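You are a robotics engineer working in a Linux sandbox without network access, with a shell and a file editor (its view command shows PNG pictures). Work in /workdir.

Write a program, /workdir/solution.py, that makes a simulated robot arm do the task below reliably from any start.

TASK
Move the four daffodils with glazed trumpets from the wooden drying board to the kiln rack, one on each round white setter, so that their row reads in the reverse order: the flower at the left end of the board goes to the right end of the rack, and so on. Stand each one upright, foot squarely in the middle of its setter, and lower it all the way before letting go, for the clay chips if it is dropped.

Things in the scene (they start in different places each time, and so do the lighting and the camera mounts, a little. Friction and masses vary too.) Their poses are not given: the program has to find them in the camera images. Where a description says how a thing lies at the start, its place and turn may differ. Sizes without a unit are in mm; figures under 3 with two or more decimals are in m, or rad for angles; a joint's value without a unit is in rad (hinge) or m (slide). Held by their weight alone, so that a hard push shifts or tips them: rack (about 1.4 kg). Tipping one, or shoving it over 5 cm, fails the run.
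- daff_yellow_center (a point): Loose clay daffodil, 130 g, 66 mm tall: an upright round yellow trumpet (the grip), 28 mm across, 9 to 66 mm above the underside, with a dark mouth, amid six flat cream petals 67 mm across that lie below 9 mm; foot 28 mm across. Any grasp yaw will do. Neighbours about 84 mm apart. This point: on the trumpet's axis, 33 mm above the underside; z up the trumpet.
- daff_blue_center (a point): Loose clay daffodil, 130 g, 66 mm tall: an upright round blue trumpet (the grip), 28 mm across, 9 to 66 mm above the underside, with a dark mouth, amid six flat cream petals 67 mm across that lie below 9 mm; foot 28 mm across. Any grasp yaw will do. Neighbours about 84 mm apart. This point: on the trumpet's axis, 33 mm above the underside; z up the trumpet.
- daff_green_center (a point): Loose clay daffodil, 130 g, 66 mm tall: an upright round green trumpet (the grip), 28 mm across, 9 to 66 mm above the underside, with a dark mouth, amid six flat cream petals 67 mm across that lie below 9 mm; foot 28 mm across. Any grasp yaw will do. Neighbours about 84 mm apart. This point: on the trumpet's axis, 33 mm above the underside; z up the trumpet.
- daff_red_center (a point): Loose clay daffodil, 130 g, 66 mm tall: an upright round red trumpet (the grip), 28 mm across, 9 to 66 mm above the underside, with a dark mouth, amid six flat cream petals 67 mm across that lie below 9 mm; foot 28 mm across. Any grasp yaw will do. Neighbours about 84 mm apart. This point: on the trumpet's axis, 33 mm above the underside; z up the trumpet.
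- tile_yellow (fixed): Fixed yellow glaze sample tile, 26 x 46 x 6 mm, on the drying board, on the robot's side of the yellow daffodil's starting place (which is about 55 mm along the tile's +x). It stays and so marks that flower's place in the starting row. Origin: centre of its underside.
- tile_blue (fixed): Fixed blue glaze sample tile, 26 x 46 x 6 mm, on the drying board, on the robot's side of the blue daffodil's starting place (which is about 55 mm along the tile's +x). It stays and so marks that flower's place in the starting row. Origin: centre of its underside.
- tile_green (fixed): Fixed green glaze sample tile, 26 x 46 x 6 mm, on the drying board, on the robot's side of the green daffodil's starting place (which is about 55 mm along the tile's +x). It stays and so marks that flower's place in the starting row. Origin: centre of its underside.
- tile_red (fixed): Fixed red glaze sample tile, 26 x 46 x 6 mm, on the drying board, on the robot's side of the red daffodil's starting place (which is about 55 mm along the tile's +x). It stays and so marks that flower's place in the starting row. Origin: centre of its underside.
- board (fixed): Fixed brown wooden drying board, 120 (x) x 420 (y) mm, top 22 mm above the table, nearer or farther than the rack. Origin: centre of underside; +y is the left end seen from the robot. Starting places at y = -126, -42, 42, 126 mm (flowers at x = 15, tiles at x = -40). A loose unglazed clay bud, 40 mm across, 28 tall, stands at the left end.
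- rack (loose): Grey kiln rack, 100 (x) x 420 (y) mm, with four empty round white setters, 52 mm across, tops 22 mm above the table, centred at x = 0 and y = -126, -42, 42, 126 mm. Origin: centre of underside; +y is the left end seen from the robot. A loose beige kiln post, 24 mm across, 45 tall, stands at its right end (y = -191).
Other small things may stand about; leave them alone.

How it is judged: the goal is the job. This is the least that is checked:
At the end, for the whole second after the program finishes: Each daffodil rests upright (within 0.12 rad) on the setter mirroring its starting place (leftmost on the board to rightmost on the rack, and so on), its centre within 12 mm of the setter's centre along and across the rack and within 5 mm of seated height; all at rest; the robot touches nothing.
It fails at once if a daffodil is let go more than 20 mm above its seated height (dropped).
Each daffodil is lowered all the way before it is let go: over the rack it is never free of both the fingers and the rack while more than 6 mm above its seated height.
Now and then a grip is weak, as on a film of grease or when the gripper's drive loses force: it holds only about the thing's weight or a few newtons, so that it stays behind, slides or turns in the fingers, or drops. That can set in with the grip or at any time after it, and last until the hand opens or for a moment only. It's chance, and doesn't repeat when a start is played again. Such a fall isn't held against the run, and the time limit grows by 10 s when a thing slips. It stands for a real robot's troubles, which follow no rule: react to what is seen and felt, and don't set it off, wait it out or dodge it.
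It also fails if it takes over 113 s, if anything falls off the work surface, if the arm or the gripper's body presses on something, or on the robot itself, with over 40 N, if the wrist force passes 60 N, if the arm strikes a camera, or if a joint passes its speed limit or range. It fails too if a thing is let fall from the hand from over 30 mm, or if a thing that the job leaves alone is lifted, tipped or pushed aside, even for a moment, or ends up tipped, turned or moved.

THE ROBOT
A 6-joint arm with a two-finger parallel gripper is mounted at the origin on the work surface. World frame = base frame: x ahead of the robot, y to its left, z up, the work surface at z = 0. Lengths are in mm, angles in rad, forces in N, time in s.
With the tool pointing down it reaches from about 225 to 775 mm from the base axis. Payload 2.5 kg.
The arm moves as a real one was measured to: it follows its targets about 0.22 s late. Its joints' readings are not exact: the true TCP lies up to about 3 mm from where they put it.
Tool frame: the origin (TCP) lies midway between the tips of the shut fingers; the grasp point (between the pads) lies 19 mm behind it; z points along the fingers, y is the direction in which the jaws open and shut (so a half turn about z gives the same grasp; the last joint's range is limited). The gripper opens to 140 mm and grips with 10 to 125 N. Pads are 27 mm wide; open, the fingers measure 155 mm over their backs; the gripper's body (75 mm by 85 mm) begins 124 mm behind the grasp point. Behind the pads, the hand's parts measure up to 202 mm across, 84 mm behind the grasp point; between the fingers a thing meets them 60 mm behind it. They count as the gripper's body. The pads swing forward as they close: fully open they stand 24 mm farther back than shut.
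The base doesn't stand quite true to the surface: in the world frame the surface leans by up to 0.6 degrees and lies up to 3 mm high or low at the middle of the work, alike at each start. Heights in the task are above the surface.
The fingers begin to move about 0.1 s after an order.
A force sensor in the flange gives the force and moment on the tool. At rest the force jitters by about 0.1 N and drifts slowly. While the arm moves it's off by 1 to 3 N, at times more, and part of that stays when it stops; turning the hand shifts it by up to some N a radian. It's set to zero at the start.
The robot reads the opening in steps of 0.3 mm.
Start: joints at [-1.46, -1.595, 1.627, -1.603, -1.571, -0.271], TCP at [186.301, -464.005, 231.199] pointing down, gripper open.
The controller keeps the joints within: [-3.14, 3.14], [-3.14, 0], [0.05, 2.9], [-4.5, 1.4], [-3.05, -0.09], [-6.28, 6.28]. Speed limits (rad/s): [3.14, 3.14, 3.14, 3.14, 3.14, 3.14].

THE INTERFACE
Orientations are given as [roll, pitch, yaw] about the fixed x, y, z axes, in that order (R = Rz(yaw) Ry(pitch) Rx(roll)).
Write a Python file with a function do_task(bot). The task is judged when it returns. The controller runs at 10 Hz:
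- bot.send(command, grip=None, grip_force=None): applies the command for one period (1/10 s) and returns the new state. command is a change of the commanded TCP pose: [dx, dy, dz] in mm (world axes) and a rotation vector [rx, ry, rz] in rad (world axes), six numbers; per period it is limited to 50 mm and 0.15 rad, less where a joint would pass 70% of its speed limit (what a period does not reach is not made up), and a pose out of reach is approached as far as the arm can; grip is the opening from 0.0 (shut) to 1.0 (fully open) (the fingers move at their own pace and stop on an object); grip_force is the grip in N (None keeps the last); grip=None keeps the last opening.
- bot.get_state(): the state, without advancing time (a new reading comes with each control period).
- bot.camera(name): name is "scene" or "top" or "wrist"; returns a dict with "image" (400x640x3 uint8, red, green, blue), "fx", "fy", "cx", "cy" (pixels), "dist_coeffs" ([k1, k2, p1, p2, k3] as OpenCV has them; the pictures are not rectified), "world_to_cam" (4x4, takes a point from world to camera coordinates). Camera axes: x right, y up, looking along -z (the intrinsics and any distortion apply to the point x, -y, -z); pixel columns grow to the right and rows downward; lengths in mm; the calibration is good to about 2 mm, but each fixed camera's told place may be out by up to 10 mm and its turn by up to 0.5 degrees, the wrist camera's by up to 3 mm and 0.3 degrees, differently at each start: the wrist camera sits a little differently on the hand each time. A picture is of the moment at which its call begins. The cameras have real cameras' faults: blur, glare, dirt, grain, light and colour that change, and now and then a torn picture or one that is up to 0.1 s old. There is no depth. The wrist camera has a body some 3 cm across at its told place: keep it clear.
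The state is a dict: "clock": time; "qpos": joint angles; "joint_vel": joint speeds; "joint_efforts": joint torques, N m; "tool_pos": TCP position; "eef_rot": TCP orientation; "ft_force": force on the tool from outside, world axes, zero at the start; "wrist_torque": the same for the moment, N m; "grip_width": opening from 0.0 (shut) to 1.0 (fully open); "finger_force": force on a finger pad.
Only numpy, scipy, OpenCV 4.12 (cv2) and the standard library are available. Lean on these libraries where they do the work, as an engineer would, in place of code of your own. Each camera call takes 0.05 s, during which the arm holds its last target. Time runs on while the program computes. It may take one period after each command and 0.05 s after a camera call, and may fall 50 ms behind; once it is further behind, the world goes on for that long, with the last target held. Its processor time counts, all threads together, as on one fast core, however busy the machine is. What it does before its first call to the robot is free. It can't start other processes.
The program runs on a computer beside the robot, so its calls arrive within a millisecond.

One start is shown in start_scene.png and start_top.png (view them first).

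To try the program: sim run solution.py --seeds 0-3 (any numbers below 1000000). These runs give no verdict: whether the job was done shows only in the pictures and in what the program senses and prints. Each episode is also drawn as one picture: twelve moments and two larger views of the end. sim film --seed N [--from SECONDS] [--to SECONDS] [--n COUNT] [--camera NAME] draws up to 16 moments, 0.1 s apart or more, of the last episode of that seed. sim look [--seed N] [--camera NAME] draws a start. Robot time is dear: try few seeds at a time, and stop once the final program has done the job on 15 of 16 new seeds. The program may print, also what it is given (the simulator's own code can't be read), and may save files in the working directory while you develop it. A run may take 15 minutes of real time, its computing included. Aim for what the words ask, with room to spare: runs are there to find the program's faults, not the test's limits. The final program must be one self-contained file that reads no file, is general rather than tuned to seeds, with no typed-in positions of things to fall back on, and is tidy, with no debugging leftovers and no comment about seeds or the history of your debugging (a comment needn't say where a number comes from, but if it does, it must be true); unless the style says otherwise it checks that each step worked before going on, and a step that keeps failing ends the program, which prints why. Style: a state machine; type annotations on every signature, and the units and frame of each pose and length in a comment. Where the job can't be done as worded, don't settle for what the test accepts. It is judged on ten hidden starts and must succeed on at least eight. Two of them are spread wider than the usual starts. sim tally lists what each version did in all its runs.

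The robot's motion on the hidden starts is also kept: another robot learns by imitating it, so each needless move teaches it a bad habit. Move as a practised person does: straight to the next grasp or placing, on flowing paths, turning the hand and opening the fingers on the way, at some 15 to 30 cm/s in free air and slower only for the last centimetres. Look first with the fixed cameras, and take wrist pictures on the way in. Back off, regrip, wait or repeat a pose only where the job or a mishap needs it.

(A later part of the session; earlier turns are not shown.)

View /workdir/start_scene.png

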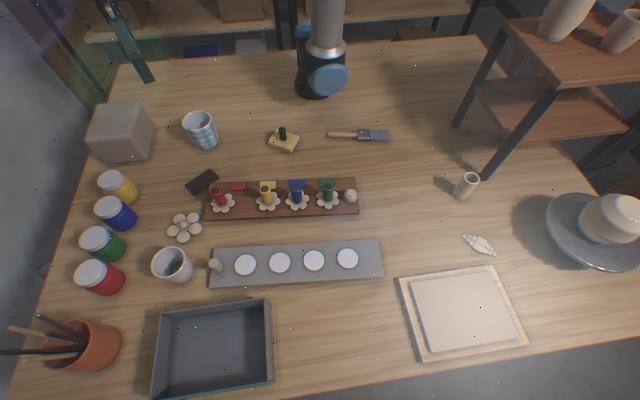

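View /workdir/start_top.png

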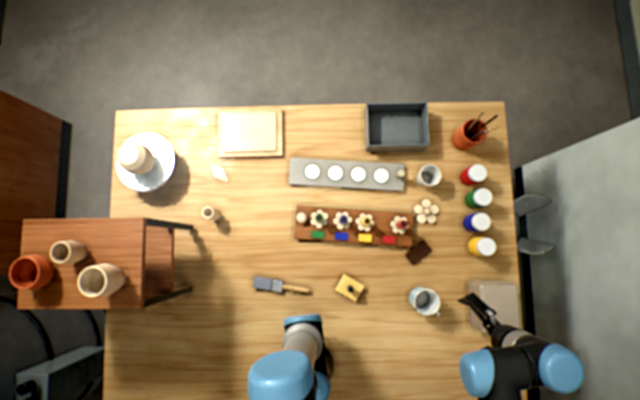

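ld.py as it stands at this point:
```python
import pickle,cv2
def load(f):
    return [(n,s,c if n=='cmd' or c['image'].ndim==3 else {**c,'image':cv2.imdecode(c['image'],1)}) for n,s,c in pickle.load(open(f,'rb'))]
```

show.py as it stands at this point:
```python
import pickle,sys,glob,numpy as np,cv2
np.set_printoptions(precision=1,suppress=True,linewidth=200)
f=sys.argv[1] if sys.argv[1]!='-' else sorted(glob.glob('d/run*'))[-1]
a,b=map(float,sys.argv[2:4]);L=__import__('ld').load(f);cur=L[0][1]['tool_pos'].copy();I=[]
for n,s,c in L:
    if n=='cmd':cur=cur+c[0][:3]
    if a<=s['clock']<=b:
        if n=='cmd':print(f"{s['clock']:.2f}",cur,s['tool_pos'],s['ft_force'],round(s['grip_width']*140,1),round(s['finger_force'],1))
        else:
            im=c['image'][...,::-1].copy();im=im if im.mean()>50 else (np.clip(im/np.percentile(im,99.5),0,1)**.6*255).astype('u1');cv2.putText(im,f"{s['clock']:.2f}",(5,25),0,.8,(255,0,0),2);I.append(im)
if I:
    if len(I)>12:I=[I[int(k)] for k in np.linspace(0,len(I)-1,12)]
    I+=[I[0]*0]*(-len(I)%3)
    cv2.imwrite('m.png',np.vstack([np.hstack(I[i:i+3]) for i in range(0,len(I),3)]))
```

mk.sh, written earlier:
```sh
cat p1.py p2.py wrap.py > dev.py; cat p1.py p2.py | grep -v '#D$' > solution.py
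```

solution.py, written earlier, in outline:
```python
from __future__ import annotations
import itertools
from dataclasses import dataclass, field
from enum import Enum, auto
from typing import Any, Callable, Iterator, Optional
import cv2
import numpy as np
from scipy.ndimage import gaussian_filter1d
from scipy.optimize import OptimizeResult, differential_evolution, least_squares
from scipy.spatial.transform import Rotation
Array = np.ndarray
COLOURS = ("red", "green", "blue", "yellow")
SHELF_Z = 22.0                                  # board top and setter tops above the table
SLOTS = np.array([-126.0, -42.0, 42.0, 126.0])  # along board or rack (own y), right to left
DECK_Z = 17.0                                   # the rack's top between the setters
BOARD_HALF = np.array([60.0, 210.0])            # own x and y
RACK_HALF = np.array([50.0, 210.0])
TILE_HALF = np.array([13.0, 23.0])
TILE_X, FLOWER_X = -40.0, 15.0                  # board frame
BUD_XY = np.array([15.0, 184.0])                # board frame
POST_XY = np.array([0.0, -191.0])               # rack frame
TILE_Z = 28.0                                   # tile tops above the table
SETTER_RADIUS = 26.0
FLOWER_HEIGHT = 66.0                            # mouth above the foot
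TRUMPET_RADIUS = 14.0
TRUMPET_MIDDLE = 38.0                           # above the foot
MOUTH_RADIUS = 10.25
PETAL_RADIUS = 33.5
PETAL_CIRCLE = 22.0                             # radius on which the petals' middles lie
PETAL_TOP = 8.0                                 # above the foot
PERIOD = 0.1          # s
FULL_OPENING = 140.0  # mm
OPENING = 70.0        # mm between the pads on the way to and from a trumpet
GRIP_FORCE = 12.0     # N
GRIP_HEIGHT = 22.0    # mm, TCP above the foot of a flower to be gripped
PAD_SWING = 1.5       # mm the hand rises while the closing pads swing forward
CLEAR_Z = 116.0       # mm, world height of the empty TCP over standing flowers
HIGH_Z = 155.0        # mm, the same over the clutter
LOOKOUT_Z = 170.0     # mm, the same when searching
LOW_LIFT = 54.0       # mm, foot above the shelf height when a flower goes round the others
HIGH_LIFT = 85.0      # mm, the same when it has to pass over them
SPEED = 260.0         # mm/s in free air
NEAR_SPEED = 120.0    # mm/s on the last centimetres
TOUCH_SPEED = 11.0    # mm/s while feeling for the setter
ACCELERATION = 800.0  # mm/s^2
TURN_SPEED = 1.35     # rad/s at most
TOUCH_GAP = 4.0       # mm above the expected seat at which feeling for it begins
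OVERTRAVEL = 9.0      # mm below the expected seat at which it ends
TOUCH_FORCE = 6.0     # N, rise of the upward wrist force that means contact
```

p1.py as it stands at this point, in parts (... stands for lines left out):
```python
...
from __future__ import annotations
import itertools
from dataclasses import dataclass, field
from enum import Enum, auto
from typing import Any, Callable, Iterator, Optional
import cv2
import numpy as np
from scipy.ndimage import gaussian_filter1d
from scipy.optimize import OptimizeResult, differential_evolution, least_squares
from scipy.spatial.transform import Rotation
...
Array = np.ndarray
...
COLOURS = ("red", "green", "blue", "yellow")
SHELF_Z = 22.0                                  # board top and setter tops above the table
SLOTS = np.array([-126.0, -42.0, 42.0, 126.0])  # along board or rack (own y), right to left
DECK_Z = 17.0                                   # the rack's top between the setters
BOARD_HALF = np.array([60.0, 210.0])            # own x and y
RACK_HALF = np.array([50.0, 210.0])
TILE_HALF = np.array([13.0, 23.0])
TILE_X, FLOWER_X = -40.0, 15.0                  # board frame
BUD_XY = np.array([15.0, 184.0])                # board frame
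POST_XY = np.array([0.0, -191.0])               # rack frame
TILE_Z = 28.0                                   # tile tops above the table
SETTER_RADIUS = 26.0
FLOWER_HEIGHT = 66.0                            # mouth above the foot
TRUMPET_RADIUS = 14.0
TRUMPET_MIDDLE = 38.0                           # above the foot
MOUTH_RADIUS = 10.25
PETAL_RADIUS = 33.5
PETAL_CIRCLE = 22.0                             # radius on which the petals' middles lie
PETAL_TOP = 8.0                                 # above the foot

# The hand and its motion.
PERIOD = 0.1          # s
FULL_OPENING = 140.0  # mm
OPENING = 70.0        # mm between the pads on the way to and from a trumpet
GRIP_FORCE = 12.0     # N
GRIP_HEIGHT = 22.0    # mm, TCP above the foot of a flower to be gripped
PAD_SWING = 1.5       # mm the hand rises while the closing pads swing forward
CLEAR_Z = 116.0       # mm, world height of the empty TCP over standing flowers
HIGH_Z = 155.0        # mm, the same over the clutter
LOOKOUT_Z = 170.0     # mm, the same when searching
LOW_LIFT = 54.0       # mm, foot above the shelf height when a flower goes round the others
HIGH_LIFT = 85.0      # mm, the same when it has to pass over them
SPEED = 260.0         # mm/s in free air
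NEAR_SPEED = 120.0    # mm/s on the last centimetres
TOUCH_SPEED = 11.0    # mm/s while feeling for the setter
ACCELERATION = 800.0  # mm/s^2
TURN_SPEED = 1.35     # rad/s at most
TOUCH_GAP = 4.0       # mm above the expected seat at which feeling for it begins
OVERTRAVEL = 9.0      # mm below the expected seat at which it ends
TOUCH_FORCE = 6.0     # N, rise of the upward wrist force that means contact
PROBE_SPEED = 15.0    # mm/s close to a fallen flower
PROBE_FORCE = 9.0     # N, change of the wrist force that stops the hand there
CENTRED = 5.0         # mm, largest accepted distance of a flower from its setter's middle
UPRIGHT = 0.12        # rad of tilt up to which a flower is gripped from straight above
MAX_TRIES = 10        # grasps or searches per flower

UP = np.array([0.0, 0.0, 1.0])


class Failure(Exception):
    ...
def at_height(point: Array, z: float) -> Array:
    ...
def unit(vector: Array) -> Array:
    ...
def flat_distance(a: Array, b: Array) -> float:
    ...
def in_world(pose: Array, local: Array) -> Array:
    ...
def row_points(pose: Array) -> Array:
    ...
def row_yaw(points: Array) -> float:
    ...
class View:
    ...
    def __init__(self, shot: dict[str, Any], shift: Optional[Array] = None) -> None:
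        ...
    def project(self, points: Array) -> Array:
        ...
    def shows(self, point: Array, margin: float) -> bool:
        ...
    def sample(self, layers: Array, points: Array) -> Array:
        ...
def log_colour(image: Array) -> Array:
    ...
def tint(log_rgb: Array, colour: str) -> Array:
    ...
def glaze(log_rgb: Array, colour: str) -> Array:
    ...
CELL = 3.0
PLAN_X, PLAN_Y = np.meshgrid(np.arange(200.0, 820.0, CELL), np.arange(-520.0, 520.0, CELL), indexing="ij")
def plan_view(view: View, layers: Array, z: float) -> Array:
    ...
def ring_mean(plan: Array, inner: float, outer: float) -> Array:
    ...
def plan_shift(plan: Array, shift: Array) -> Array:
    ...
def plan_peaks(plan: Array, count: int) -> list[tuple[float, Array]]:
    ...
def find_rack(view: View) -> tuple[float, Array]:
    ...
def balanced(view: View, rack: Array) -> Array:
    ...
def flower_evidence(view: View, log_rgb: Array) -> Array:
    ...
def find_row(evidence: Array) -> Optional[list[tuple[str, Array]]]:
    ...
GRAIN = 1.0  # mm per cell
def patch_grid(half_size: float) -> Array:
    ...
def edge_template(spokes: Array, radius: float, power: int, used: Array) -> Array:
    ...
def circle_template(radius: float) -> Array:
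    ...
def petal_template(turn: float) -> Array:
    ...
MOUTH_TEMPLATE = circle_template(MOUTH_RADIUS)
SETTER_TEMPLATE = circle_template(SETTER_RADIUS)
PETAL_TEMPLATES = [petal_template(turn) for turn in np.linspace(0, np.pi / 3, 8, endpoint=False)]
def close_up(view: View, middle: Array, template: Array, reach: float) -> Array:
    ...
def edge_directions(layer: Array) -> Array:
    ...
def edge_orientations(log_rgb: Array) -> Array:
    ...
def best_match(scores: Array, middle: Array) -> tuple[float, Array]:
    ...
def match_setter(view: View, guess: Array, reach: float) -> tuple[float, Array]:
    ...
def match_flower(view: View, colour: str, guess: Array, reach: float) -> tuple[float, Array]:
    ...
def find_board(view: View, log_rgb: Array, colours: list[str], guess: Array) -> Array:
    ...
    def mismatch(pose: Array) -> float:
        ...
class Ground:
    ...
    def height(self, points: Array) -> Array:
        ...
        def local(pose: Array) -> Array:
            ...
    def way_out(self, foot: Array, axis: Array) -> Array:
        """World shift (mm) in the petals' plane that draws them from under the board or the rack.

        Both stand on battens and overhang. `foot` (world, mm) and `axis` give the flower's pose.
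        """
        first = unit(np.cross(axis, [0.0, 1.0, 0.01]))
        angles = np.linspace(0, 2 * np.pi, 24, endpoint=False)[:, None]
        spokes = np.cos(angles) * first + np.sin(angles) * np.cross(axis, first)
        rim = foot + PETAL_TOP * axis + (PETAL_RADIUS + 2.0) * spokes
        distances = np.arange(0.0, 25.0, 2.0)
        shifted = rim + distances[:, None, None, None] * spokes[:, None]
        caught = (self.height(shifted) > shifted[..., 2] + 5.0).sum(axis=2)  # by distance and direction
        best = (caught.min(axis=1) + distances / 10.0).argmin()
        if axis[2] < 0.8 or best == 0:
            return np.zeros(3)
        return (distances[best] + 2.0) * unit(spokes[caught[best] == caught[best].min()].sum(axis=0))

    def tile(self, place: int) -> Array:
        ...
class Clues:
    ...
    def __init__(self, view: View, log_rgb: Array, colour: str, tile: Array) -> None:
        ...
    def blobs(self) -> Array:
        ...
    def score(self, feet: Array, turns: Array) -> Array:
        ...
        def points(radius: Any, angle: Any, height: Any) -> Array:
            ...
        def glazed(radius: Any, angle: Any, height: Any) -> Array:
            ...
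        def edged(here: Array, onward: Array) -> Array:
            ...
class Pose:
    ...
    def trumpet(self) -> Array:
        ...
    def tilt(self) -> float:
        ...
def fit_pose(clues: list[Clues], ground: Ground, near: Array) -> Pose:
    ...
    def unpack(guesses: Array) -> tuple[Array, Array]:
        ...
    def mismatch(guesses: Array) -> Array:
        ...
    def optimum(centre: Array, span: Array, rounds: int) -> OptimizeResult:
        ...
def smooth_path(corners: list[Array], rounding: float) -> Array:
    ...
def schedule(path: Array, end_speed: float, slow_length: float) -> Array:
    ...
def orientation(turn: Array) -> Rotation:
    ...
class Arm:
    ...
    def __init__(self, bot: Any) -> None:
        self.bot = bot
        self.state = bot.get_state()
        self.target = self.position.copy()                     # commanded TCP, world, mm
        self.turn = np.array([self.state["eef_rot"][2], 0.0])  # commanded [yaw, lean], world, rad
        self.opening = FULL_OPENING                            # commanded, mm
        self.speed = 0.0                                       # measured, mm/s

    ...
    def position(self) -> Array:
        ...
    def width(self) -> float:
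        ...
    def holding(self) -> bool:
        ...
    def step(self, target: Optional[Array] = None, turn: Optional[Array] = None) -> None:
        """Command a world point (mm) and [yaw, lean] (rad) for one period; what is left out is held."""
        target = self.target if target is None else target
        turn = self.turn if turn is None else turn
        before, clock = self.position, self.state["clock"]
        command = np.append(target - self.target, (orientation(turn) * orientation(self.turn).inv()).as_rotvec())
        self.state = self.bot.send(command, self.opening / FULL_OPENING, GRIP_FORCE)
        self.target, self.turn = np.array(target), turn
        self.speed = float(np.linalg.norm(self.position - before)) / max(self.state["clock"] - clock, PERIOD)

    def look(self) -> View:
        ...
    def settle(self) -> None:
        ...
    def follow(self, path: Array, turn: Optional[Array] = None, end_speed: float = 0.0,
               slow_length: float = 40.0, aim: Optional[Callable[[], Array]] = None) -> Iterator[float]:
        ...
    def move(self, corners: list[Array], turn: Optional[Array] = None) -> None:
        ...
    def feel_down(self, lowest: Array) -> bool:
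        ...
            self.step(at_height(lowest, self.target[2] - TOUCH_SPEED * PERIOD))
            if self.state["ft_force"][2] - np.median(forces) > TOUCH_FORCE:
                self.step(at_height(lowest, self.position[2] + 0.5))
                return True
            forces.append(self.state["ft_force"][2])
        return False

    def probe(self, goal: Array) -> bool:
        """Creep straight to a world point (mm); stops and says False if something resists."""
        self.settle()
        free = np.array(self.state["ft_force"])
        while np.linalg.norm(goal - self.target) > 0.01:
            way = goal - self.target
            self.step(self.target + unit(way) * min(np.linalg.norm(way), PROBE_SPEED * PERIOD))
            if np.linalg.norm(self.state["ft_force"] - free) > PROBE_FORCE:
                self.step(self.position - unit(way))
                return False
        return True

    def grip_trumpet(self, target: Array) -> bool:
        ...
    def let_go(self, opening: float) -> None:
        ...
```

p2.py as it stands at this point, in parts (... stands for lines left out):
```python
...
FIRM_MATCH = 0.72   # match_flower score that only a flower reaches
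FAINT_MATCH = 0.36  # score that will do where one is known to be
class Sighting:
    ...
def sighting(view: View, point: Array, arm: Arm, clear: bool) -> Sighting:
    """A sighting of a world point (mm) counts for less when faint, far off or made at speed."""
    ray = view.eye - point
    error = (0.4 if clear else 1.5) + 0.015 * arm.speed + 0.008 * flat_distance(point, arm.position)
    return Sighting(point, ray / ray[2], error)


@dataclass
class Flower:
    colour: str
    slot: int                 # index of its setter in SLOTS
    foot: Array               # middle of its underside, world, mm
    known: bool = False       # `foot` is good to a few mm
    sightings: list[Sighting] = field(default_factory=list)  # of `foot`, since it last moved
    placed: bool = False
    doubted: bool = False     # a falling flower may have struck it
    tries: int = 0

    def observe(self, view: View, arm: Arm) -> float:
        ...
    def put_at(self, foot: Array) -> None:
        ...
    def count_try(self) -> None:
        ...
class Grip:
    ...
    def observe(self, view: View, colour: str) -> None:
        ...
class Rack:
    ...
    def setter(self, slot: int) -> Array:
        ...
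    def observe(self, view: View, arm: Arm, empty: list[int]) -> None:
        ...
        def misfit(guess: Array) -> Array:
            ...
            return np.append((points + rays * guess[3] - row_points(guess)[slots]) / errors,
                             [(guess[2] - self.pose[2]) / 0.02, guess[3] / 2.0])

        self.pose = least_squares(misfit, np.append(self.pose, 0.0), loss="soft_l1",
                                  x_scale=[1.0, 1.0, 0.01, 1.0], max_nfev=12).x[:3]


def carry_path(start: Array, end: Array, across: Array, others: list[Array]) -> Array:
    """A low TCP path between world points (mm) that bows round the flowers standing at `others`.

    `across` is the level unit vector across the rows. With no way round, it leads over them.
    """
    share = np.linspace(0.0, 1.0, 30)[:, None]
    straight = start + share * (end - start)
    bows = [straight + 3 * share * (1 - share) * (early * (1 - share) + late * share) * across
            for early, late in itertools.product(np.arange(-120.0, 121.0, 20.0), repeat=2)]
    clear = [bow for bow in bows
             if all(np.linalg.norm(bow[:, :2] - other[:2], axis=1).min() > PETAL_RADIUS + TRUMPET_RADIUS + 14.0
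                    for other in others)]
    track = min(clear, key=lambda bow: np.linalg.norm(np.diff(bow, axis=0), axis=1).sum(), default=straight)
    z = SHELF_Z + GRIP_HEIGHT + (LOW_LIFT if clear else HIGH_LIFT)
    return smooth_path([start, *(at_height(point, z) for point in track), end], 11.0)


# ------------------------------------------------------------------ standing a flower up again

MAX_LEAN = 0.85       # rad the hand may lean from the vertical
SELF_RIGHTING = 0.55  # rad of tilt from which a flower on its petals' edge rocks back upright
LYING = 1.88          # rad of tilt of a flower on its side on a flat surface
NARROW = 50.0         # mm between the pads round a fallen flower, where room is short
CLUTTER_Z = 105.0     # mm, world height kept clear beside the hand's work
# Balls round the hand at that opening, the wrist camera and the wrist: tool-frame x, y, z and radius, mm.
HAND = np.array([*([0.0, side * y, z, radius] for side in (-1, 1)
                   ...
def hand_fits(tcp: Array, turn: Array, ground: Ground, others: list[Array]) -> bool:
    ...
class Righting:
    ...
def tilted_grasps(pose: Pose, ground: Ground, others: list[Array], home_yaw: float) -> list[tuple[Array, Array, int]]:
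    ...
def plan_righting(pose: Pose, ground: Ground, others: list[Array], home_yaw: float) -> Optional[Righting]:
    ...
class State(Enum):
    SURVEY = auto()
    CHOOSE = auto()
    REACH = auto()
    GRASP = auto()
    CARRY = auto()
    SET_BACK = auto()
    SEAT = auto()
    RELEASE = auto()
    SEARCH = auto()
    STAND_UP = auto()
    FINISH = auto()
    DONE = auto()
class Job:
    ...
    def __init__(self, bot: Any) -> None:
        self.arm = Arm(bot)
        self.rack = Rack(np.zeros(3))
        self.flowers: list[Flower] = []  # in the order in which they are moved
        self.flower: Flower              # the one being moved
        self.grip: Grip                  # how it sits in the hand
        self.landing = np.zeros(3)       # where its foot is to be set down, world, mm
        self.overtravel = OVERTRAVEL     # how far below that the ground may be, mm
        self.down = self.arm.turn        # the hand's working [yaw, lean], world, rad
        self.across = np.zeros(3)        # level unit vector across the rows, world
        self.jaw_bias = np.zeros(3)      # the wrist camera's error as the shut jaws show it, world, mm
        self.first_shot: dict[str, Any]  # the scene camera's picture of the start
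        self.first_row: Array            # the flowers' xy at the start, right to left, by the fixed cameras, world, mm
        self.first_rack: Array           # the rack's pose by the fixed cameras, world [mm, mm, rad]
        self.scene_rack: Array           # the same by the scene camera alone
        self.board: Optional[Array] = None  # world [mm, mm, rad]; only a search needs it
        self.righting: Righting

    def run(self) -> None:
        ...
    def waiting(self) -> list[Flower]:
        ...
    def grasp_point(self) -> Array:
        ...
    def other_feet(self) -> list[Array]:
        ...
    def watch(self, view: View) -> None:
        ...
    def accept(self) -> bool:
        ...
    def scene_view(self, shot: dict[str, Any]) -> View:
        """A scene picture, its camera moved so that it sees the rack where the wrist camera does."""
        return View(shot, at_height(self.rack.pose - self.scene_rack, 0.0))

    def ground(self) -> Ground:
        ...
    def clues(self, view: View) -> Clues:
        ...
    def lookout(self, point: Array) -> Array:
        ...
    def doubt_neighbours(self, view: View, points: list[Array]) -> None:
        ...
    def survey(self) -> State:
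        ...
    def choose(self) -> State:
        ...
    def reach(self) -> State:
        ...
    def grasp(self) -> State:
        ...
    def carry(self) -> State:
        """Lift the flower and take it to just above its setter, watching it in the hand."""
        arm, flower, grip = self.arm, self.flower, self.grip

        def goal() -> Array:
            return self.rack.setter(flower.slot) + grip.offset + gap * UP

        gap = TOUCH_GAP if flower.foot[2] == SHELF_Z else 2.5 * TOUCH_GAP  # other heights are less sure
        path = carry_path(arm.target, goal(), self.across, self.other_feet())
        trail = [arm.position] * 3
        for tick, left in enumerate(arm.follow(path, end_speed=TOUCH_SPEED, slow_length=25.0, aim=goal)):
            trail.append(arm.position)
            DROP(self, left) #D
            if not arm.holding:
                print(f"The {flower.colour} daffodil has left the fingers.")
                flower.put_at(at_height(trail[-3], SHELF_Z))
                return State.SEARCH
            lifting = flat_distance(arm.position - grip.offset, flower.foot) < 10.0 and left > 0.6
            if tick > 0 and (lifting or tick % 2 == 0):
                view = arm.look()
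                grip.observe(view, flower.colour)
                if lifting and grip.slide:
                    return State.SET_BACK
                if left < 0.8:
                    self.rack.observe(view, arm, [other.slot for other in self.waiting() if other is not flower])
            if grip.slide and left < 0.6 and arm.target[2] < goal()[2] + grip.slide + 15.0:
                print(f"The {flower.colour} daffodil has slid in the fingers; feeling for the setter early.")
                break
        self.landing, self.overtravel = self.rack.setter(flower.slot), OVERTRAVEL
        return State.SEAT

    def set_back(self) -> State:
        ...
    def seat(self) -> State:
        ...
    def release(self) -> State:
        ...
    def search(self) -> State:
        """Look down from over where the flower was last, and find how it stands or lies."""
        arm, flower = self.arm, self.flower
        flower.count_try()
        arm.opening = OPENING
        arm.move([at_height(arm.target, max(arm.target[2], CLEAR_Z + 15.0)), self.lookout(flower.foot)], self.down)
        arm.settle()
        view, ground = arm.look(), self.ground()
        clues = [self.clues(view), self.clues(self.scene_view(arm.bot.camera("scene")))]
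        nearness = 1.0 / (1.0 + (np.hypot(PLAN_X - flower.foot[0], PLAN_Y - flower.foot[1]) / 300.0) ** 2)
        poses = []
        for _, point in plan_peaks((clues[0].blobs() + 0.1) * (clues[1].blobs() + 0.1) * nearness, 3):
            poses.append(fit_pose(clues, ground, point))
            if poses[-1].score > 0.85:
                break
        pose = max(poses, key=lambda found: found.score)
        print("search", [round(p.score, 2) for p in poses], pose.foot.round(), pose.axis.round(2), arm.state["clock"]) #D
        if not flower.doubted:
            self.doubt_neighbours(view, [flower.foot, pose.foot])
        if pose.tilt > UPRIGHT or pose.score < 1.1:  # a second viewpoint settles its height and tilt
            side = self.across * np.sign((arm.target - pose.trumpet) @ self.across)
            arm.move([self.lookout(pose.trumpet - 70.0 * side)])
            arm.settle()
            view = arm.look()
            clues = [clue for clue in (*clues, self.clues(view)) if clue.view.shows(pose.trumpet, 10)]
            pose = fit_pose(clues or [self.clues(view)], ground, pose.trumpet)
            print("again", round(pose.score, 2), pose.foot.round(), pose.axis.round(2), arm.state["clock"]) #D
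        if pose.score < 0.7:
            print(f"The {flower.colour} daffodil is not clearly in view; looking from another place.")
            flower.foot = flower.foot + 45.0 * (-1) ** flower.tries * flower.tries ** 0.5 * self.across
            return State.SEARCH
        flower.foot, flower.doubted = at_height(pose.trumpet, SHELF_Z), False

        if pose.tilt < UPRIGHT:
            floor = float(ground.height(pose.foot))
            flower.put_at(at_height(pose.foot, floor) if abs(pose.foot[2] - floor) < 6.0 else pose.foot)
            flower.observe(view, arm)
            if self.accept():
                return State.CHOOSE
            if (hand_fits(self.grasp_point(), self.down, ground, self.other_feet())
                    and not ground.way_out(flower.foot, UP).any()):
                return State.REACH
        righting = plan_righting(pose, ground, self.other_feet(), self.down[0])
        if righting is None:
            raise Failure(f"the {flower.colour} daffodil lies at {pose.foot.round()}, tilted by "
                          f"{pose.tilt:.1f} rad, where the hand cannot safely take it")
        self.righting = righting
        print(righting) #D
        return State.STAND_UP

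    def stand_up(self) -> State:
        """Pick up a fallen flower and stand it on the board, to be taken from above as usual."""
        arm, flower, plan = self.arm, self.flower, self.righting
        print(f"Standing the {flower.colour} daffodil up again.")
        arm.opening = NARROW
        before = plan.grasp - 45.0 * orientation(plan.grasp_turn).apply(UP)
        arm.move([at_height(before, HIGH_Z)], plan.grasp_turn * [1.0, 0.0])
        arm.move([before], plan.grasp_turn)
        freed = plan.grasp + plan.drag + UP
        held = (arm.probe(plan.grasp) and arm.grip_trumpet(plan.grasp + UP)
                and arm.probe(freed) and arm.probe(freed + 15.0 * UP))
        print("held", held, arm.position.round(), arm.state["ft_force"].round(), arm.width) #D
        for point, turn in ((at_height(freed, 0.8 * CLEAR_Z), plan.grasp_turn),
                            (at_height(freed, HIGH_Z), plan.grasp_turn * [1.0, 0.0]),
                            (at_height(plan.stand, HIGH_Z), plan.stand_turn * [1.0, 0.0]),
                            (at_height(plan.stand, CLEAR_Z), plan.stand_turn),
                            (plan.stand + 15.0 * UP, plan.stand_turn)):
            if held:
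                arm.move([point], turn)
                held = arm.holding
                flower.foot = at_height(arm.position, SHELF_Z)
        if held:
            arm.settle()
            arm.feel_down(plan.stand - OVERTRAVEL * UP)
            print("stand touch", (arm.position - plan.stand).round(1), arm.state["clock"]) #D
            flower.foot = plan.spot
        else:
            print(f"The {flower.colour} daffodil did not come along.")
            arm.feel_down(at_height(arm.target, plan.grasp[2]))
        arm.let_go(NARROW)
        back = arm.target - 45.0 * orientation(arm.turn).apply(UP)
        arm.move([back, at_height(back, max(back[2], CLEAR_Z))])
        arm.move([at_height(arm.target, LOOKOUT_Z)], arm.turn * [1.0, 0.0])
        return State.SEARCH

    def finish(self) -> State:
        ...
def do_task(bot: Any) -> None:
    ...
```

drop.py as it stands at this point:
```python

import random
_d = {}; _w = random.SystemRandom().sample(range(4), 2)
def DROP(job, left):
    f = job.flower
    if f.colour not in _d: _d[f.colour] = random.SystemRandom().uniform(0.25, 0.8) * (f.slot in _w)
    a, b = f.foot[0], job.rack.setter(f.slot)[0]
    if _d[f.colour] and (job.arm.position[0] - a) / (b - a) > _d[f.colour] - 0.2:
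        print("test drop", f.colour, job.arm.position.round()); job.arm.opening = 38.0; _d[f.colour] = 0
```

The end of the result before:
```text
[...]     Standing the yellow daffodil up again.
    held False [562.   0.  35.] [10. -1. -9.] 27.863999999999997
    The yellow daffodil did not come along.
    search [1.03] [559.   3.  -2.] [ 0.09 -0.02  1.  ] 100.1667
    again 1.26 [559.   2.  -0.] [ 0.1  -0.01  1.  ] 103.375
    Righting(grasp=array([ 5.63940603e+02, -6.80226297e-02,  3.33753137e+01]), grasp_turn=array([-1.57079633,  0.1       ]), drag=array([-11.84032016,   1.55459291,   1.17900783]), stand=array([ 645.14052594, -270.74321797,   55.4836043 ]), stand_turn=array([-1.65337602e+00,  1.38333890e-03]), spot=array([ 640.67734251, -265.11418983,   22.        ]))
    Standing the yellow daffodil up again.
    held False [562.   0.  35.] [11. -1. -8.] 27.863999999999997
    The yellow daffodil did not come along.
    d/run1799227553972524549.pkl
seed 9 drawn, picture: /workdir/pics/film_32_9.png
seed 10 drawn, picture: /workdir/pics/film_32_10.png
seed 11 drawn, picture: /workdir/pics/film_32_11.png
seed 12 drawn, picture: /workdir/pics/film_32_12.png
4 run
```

```bash
cd /workdir; python3 -c "
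from ld import *
import numpy as np
np.set_printoptions(precision=1,suppress=True)
L=[s for n,s,c in load('d/run1799227592666314735.pkl') if n=='cmd']
k=int(np.argmax([np.linalg.norm(s['ft_force']) for s in L]))
for s in L[k-8:k+4]:print(round(s['clock'],1),s['tool_pos'],s['ft_force'],round(s['grip_width']*140,1))
print()
for s in L:
    if 98<s['clock']<101:print(round(s['clock'],1),s['tool_pos'],s['ft_force'],round(s['grip_width']*140,1))
"; python3 show.py d/run1799227553972524549.pkl 17.8 20.5
```

```text
126.9 [477.7  78.7  56.4] [-0.9 -0.1 -3. ] 27.5
127.1 [479.5  78.4  75.2] [-0.6 -0.4 -0.6] 27.5
127.2 [489.6  77.1  89.8] [-3.1  1.  -0.1] 27.5
127.4 [514.1  73.9  96.2] [-2.7 -0.3 -0.3] 27.5
127.5 [537.9  70.8  98. ] [-1.5 -0.6  1. ] 27.5
127.6 [574.5  65.8  98.5] [-1.2 -0.2 -1.1] 27.5
127.7 [596.6  62.9  97.8] [-0.4 -0.4  0.5] 27.5
127.9 [619.7  59.8  91.6] [-1.1  0.6  1.2] 37.9
128.0 [628.9  58.9  84.5] [-5.3  1.9 57.1] 37.9
128.1 [634.   57.8  81.8] [ 2.3 -1.3 36.3] 60.3
128.2 [633.2  58.   81.3] [ 0.6 -0.5 10.2] 70.0
128.3 [631.6  58.4  89.1] [-0.3 -0.3 -1.2] 70.0

98.0 [546.5  35.2  30. ] [ 3.9  1.  -0.4] 27.2
98.1 [545.2  35.2  30.3] [ 6.8  0.4 -2.5] 27.2
98.2 [544.3  35.2  30.7] [10.2  1.3 -0.6] 27.2
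98.3 [543.1  35.1  31.1] [10.6 -0.2 -1.1] 27.2
98.4 [541.6  35.   31.4] [10.5  0.3 -0.1] 27.2
98.5 [540.1  35.   31.7] [9.9 1.2 0.1] 27.2
98.6 [538.6  35.   31.9] [ 9.7  0.2 -0.6] 27.2
98.7 [537.1  35.   32.2] [10.  -0.1  0.2] 27.2
98.8 [535.6  35.   32.5] [9.2 0.6 0.2] 27.2
98.9 [534.5  35.   32.6] [8.  0.1 0.4] 27.2
99.0 [533.8  35.   32.7] [ 8.2 -0.5  0.3] 27.2
99.1 [533.5  35.   32.7] [ 8.4 -1.   0.2] 27.2
99.2 [533.4  35.   32.7] [ 8.5 -0.1 -0.6] 27.2
99.3 [533.3  35.   32.8] [ 8.2 -0.5 -0.7] 27.2
99.4 [533.   35.1  33.2] [ 6.4 -0.6 -2.3] 27.2
99.5 [532.9  35.1  34.1] [ 6.6 -0.1 -2.7] 27.2
99.6 [532.9  35.1  35.5] [ 6.5 -0.3 -2.5] 27.2
99.7 [532.9  35.1  36.9] [ 6.4  0.1 -2.9] 27.2
99.8 [532.9  35.1  38.4] [ 6.7  0.5 -2.5] 27.2
99.9 [532.9  35.1  39.9] [ 6.4 -0.3 -2.7] 27.2
100.0 [532.9  35.1  41.4] [ 6.5 -0.2 -3.3] 27.2
100.1 [532.9  35.1  42.9] [ 5.8 -0.3 -3.7] 27.2
100.2 [532.9  35.1  44.4] [ 5.6 -0.6 -2.2] 27.2
100.3 [532.9  35.1  46. ] [ 5.6 -0.4 -2.5] 27.2
100.4 [532.7  35.1  48.6] [ 4.9  0.4 -2.4] 27.2
100.5 [532.3  35.2  54.4] [ 2.  -0.2 -2.2] 27.2
100.6 [532.4  35.1  63.4] [ 3.1 -0.3 -1.4] 27.2
100.7 [532.6  35.1  73.9] [ 2.5 -0.4 -1.5] 27.2
100.8 [532.7  35.1  82.9] [ 3.7  1.2 -1.1] 27.2
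100.9 [532.6  35.1  88.4] [ 2.6  0.4 -2.3] 27.2
17.87 [563.5   2.5  53.4] [563.5   2.7  56.5] [-1.8  0.6  0.9] 49.9 0.0
17.97 [563.5   2.4  51.9] [563.5   2.6  55. ] [-0.8  1.1  1.5] 49.9 0.0
18.07 [563.5   2.4  50.4] [563.5   2.5  53.5] [-1.4  1.1  0.2] 49.9 0.0
18.17 [563.5   2.3  48.9] [563.5   2.4  52. ] [-0.6  1.   0.4] 49.9 0.0
18.27 [563.5   2.2  47.4] [563.5   2.4  50.5] [-0.9  1.3  0.1] 49.9 0.0
18.37 [563.5   2.1  45.9] [563.5   2.3  49. ] [-0.6  0.8  0.6] 49.9 0.0
18.47 [563.5   2.1  44.4] [563.5   2.2  47.5] [-1.1  1.1  0.7] 49.9 0.0
18.57 [563.5   2.   42.9] [563.5   2.1  46. ] [-1.6  0.   0.8] 49.9 0.0
18.67 [563.5   1.9  41.4] [563.5   2.1  44.5] [-0.4  0.3  0.3] 49.9 0.0
18.77 [563.5   1.8  39.9] [563.5   2.   43. ] [-0.7  1.   0.6] 49.9 0.0
18.87 [563.5   1.8  38.4] [563.5   1.9  41.5] [-1.3  0.9  0.9] 49.9 0.0
18.97 [563.5   1.7  36.9] [563.5   1.8  40. ] [-0.4  1.1  1.3] 49.9 0.0
19.07 [563.5   1.6  35.4] [563.5   1.8  38.5] [-0.9  0.5  0.1] 49.9 0.0
19.17 [563.5   1.6  36.4] [563.5   1.7  37.1] [-0.8  2.  -0. ] 49.9 0.0
19.27 [563.5   1.6  36.4] [563.5   1.6  36.5] [-4.5  1.3  3. ] 28.2 14.3
19.37 [563.5   1.6  36.4] [563.4   1.6  36.4] [-3.1  2.1  3.7] 28.2 12.5
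19.47 [562.    1.6  36.5] [563.3   1.6  36.4] [-2.  2.  3.] 28.2 12.5
19.57 [560.5   1.6  36.6] [563.    1.6  36.5] [ 1.1  1.7 -0.8] 28.2 11.5
19.67 [559.    1.6  36.8] [562.2   1.6  36.6] [ 5.9  1.  -3.7] 27.9 11.7
19.77 [563.2   1.6  36.5] [561.5   1.7  36.7] [11.3  0.6 -8.2] 27.9 11.9
19.87 [563.2   1.6  35.4] [561.9   1.7  36.6] [3.4 1.7 0.2] 27.9 12.3
19.97 [563.2   1.6  37.1] [562.4   1.6  36.5] [-5.6  2.3 11.1] 27.9 13.3
20.07 [563.2   1.6  37.1] [562.5   1.6  36.6] [-6.   1.8  6.5] 27.9 13.4
20.17 [563.2   1.6  37.1] [563.    1.6  36.8] [-0.7  1.3  0.7] 48.6 0.0
20.27 [563.2   1.8  41.1] [563.1   1.6  37.1] [0.2 1.2 0.5] 49.9 0.0
20.37 [563.2   2.4  53.1] [563.    1.8  39. ] [-0.8  1.4 -0.7] 49.9 0.0
20.47 [563.2   3.3  70.6] [563.    2.1  45. ] [-1.1  1.  -0.9] 49.9 0.0
```

```bash
cd /workdir; python3 - <<'E'
from solution import *
from ld import load
for n,s,c in load('d/run1799227592666314735.pkl'):
    if n=='scene':
        v=View(c);print(round(s['clock']),[ (round(m[0],2),m[1][:2].round(1).tolist()) for m in [match_setter(v,at_height(p,22),20) for p in row_points(np.array([629,92,-.07]))[[0,1]]]])
s=open('p1.py').read()
def rep(a,b,n=1):
    global s
    assert s.count(a)>=1,a
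    s=s.replace(a,b)
rep("LOW_LIFT = 54.0       # mm, foot above the shelf height when a flower goes round the others\nHIGH_LIFT = 85.0      # mm, the same when it has to pass over them\n",
"LEAVE_LIFT = 48.0     # mm, foot above the shelf height as a flower sets out round the others\nARRIVE_LIFT = 30.0    # mm, as it arrives: should it slip now, it lands still between the pads\nHIGH_LIFT = 85.0      # mm, when it has to pass over the others\n")
rep("CENTRED = 5.0 ","PULL_FORCE = 32.0     # N, the same for pulling wedged petals free, and the grip for that\nCENTRED = 4.0 ")
rep('''    def probe(self, goal: Array) -> bool:
        """Creep straight to a world point (mm); stops and says False if something resists."""''','''    def probe(self, goal: Array, limit: float = PROBE_FORCE) -> bool:
        """Creep straight to a world point (mm); stops and says False if it takes over `limit` N."""''')
rep("- free) > PROBE_FORCE","- free) > limit")
rep("self.opening / FULL_OPENING, GRIP_FORCE)","self.opening / FULL_OPENING, self.grip_force)")
rep("        self.speed = 0.0  ","        self.grip_force = GRIP_FORCE                           # commanded, N\n        self.speed = 0.0  ")
rep('''        turn = self.turn if turn is None else turn
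''','''        target = self.target + unit(target - self.target) * min(np.linalg.norm(target - self.target), MAX_STEP)
        turn = self.turn if turn is None else turn
''')
rep("FULL_OPENING = 140.0","MAX_STEP = 49.0       # mm a period\nFULL_OPENING = 140.0")
rep("World shift (mm) in the petals' plane that draws them from under the board or the rack.\n\n        Both stand on battens and overhang. `foot`","Level world shift (mm) that draws petals wedged under the board or the rack out again.\n\n        `foot`")
rep("return (distances[best] + 2.0) * unit(spokes[caught[best] == caught[best].min()].sum(axis=0))","return (distances[best] + 2.0) * unit(at_height(spokes[caught[best] == caught[best].min()].sum(axis=0), 0.0))")
open('p1.py','w').write(s)
s=open('p2.py').read()
a=s.index("    clear = [bow for bow in bows");b=s.index("# ------------------------------------------------------------------ standing")
s=s[:a]+'''    others_xy = np.array(others)[:, None, :2]
    at_ends = np.linalg.norm(straight[[0, -1], :2] - others_xy, axis=2).min(axis=1)
    room = PETAL_RADIUS + TRUMPET_RADIUS + np.clip(at_ends - 50.0, 2.0, 14.0)
    clear = [bow for bow in bows if np.all(np.linalg.norm(bow[:, :2] - others_xy, axis=2).min(axis=1) > room)]
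    track = min(clear, key=lambda bow: np.linalg.norm(np.diff(bow, axis=0), axis=1).sum(), default=straight)
    lifts = np.linspace(LEAVE_LIFT, ARRIVE_LIFT, len(track)) if clear else np.full(len(track), HIGH_LIFT)
    return smooth_path([start, *np.column_stack([track[:, :2], SHELF_Z + hold + lifts]), end], 10.0)


'''+s[b:]
rep('''def carry_path(start: Array, end: Array, across: Array, others: list[Array]) -> Array:
    """A low TCP path between world points (mm) that bows round the flowers standing at `others`.

    `across` is the level unit vector across the rows. With no way round, it leads over them.''','''def carry_path(start: Array, end: Array, hold: float, across: Array, others: list[Array]) -> Array:
    """A low TCP path between world points (mm) that bows round what stands at `others` (world, mm).

    The TCP is `hold` mm above the flower's foot; `across` is the level unit vector across the
    rows. With no way round, the path leads over the top.''')
rep("path = carry_path(arm.target, goal(), self.across, self.other_feet())","post = at_height(in_world(self.rack.pose, POST_XY), DECK_Z)\n        path = carry_path(arm.target, goal(), grip.offset[2], self.across, [*self.other_feet(), post])")
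rep('''                flower.put_at(at_height(trail[-3], SHELF_Z))
''','''                arm.step(at_height(arm.target, arm.position[2] + 15.0))  # keep off its top
                flower.put_at(at_height(trail[-2], SHELF_Z))
''')
rep('''        trail = [arm.position] * 3
''','');rep("            trail.append(arm.position)\n","");rep("                flower.put_at(at_height(trail[-2], SHELF_Z))\n","")
rep("                arm.step(at_height(arm.target, arm.position[2] + 15.0))","                flower.put_at(at_height(arm.position, SHELF_Z))\n                arm.step(at_height(arm.target, arm.position[2] + 15.0))")
rep('''        freed = plan.grasp + plan.drag + UP
        held = (arm.probe(plan.grasp) and arm.grip_trumpet(plan.grasp + UP)
                and arm.probe(freed) and arm.probe(freed + 15.0 * UP))
''','''        freed = plan.grasp + plan.drag
        arm.grip_force = PULL_FORCE if plan.drag.any() else GRIP_FORCE
        held = (arm.probe(plan.grasp) and arm.grip_trumpet(plan.grasp)
                and arm.probe(freed, PULL_FORCE) and arm.probe(freed + 12.0 * UP, 1.5 * PROBE_FORCE))
        arm.grip_force = GRIP_FORCE
''')
rep('''        print(f"Standing the''','''        flower.rightings += 1
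        if flower.rightings > MAX_RIGHTINGS:
            raise Failure(f"the {flower.colour} daffodil is not upright after {MAX_RIGHTINGS} tries to stand it up")
        print(f"Standing the''')
rep("    tries: int = 0\n","    tries: int = 0            # grasps and searches so far\n    rightings: int = 0        # tries to stand it up\n")
rep("MAX_LEAN = ","MAX_RIGHTINGS = 3     # per flower\nMAX_LEAN = ")
rep("        return View(shot, at_height(self.rack.pose - self.scene_rack, 0.0))","        if self.scene_shift is None:\n            self.scene_shift = at_height(self.rack.pose - self.scene_rack, 0.0)\n        return View(shot, self.scene_shift)")
rep("        self.board: Optional","        self.scene_shift: Optional[Array] = None  # that camera's error, world, mm\n        self.board: Optional")
rep('''        view, ground = arm.look(), self.ground()
''','''        view, ground = arm.look(), self.ground()
        self.rack.sightings = []  # the mishap may have shifted it
        self.rack.observe(view, arm, [other.slot for other in self.waiting()])
''')
rep("        print(righting) #D\n","        print(righting.grasp_turn.round(2), righting.drag.round(), righting.stand_turn.round(2)) #D\n")
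open('p2.py','w').write(s)
open('drop.py','w').write('''
_d = []
def DROP(job, left):
    f = job.flower
    if f.slot < 3 and not _d: raise Failure("test over")
    a, b = f.foot[0], job.rack.setter(f.slot)[0]
    if not _d and (job.arm.position[0] - a) / (b - a) > (0.45 if a > b else 0.2):
        print("test drop", f.colour, job.arm.position.round()); job.arm.opening = 38.0; _d.append(1)
    if f.slot < 3: raise Failure("test over")
MAX_RIGHTINGS = 1
''')
E
sh mk.sh; sim run devdrop.py --seeds 11-12
```

```text
0 [(0.86, [620.4, -31.8]), (0.86, [626.2, 51.9])]
6 [(0.87, [620.4, -31.8]), (0.86, [626.2, 51.9])]
23 [(0.86, [620.4, -31.8]), (0.86, [626.2, 51.9])]
38 [(0.86, [620.5, -31.8]), (0.86, [626.3, 51.9])]
55 [(0.86, [620.6, -31.8]), (0.86, [626.4, 52.0])]
71 [(0.86, [620.6, -31.8]), (0.86, [626.4, 52.0])]
87 [(0.86, [620.6, -31.8]), (0.86, [626.4, 52.0])]
110 [(0.86, [621.0, -31.9]), (0.86, [626.8, 51.8])]
129 [(0.8, [621.4, -32.1]), (0.18, [630.8, 50.2])]
seed 11: ran (26.4 s, 4.7 s of it while the program computed)
  peaks (forces smoothed over 0.04 s; joint_speed as a share of its limit): {'wrist_N': 19.83, 'joint_speed': 0.42}
  printed:
    grip red [ 2.1  0.1 23.5] 1.34 3.8
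    test drop red [509. -47.  91.]
    The red daffodil has left the fingers.
    search [1.22] [546.  15.   5.] [ 0.18 -0.02  0.98] 6.225
    again 1.38 [546.  15.   1.] [ 0.18 -0.02  0.98] 8.8667
    [-0.13 -0.15] [-20.   3.   0.] [-0.07  0.03]
    Standing the red daffodil up again.
    held False [530.  17.  28.] [  2.  -1. -20.] 26.567999999999998
    The red daffodil did not come along.
    search [1.34] [544.  20.   1.] [-0.04 -0.    1.  ] 23.9833
    [-1.57  0.05] [-6.  1.  0.] [-1.64  0.01]
    Stopped: the red daffodil is not upright after 1 tries to stand it up
    d/run1799227708108035083.pkl
seed 12: ran (17.77 s, 1.88 s of it while the program computed)
  peaks (forces smoothed over 0.04 s; joint_speed as a share of its limit): {'wrist_N': 18.65, 'joint_speed': 0.24}
  printed:
    grip yellow [ 1.1 -0.6 23.4] 1.0 4.3
       slide 0.0 0.6 1.0
    test drop yellow [ 552. -121.   87.]
       slide 0.0 0.6 1.0
    The yellow daffodil has left the fingers.
    search [1.3] [546. -51.  -2.] [-0.01  0.01  1.  ] 7.1417
    grip yellow [-0.9 -0.2 37.3] 0.74 10.2
       slide 0.0 0.44 0.74
    touch True [ 0.8 -0.  -0.9]
    The yellow daffodil stands 0.6 mm from the middle of its setter.
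    grip blue [ 0.6  0.1 23.4] 0.88 16.3
    Stopped: test over
    d/run1799227698674747493.pkl
seed 11 drawn, picture: /workdir/pics/film_34_11.png
seed 12 drawn, picture: /workdir/pics/film_34_12.png
2 run
```

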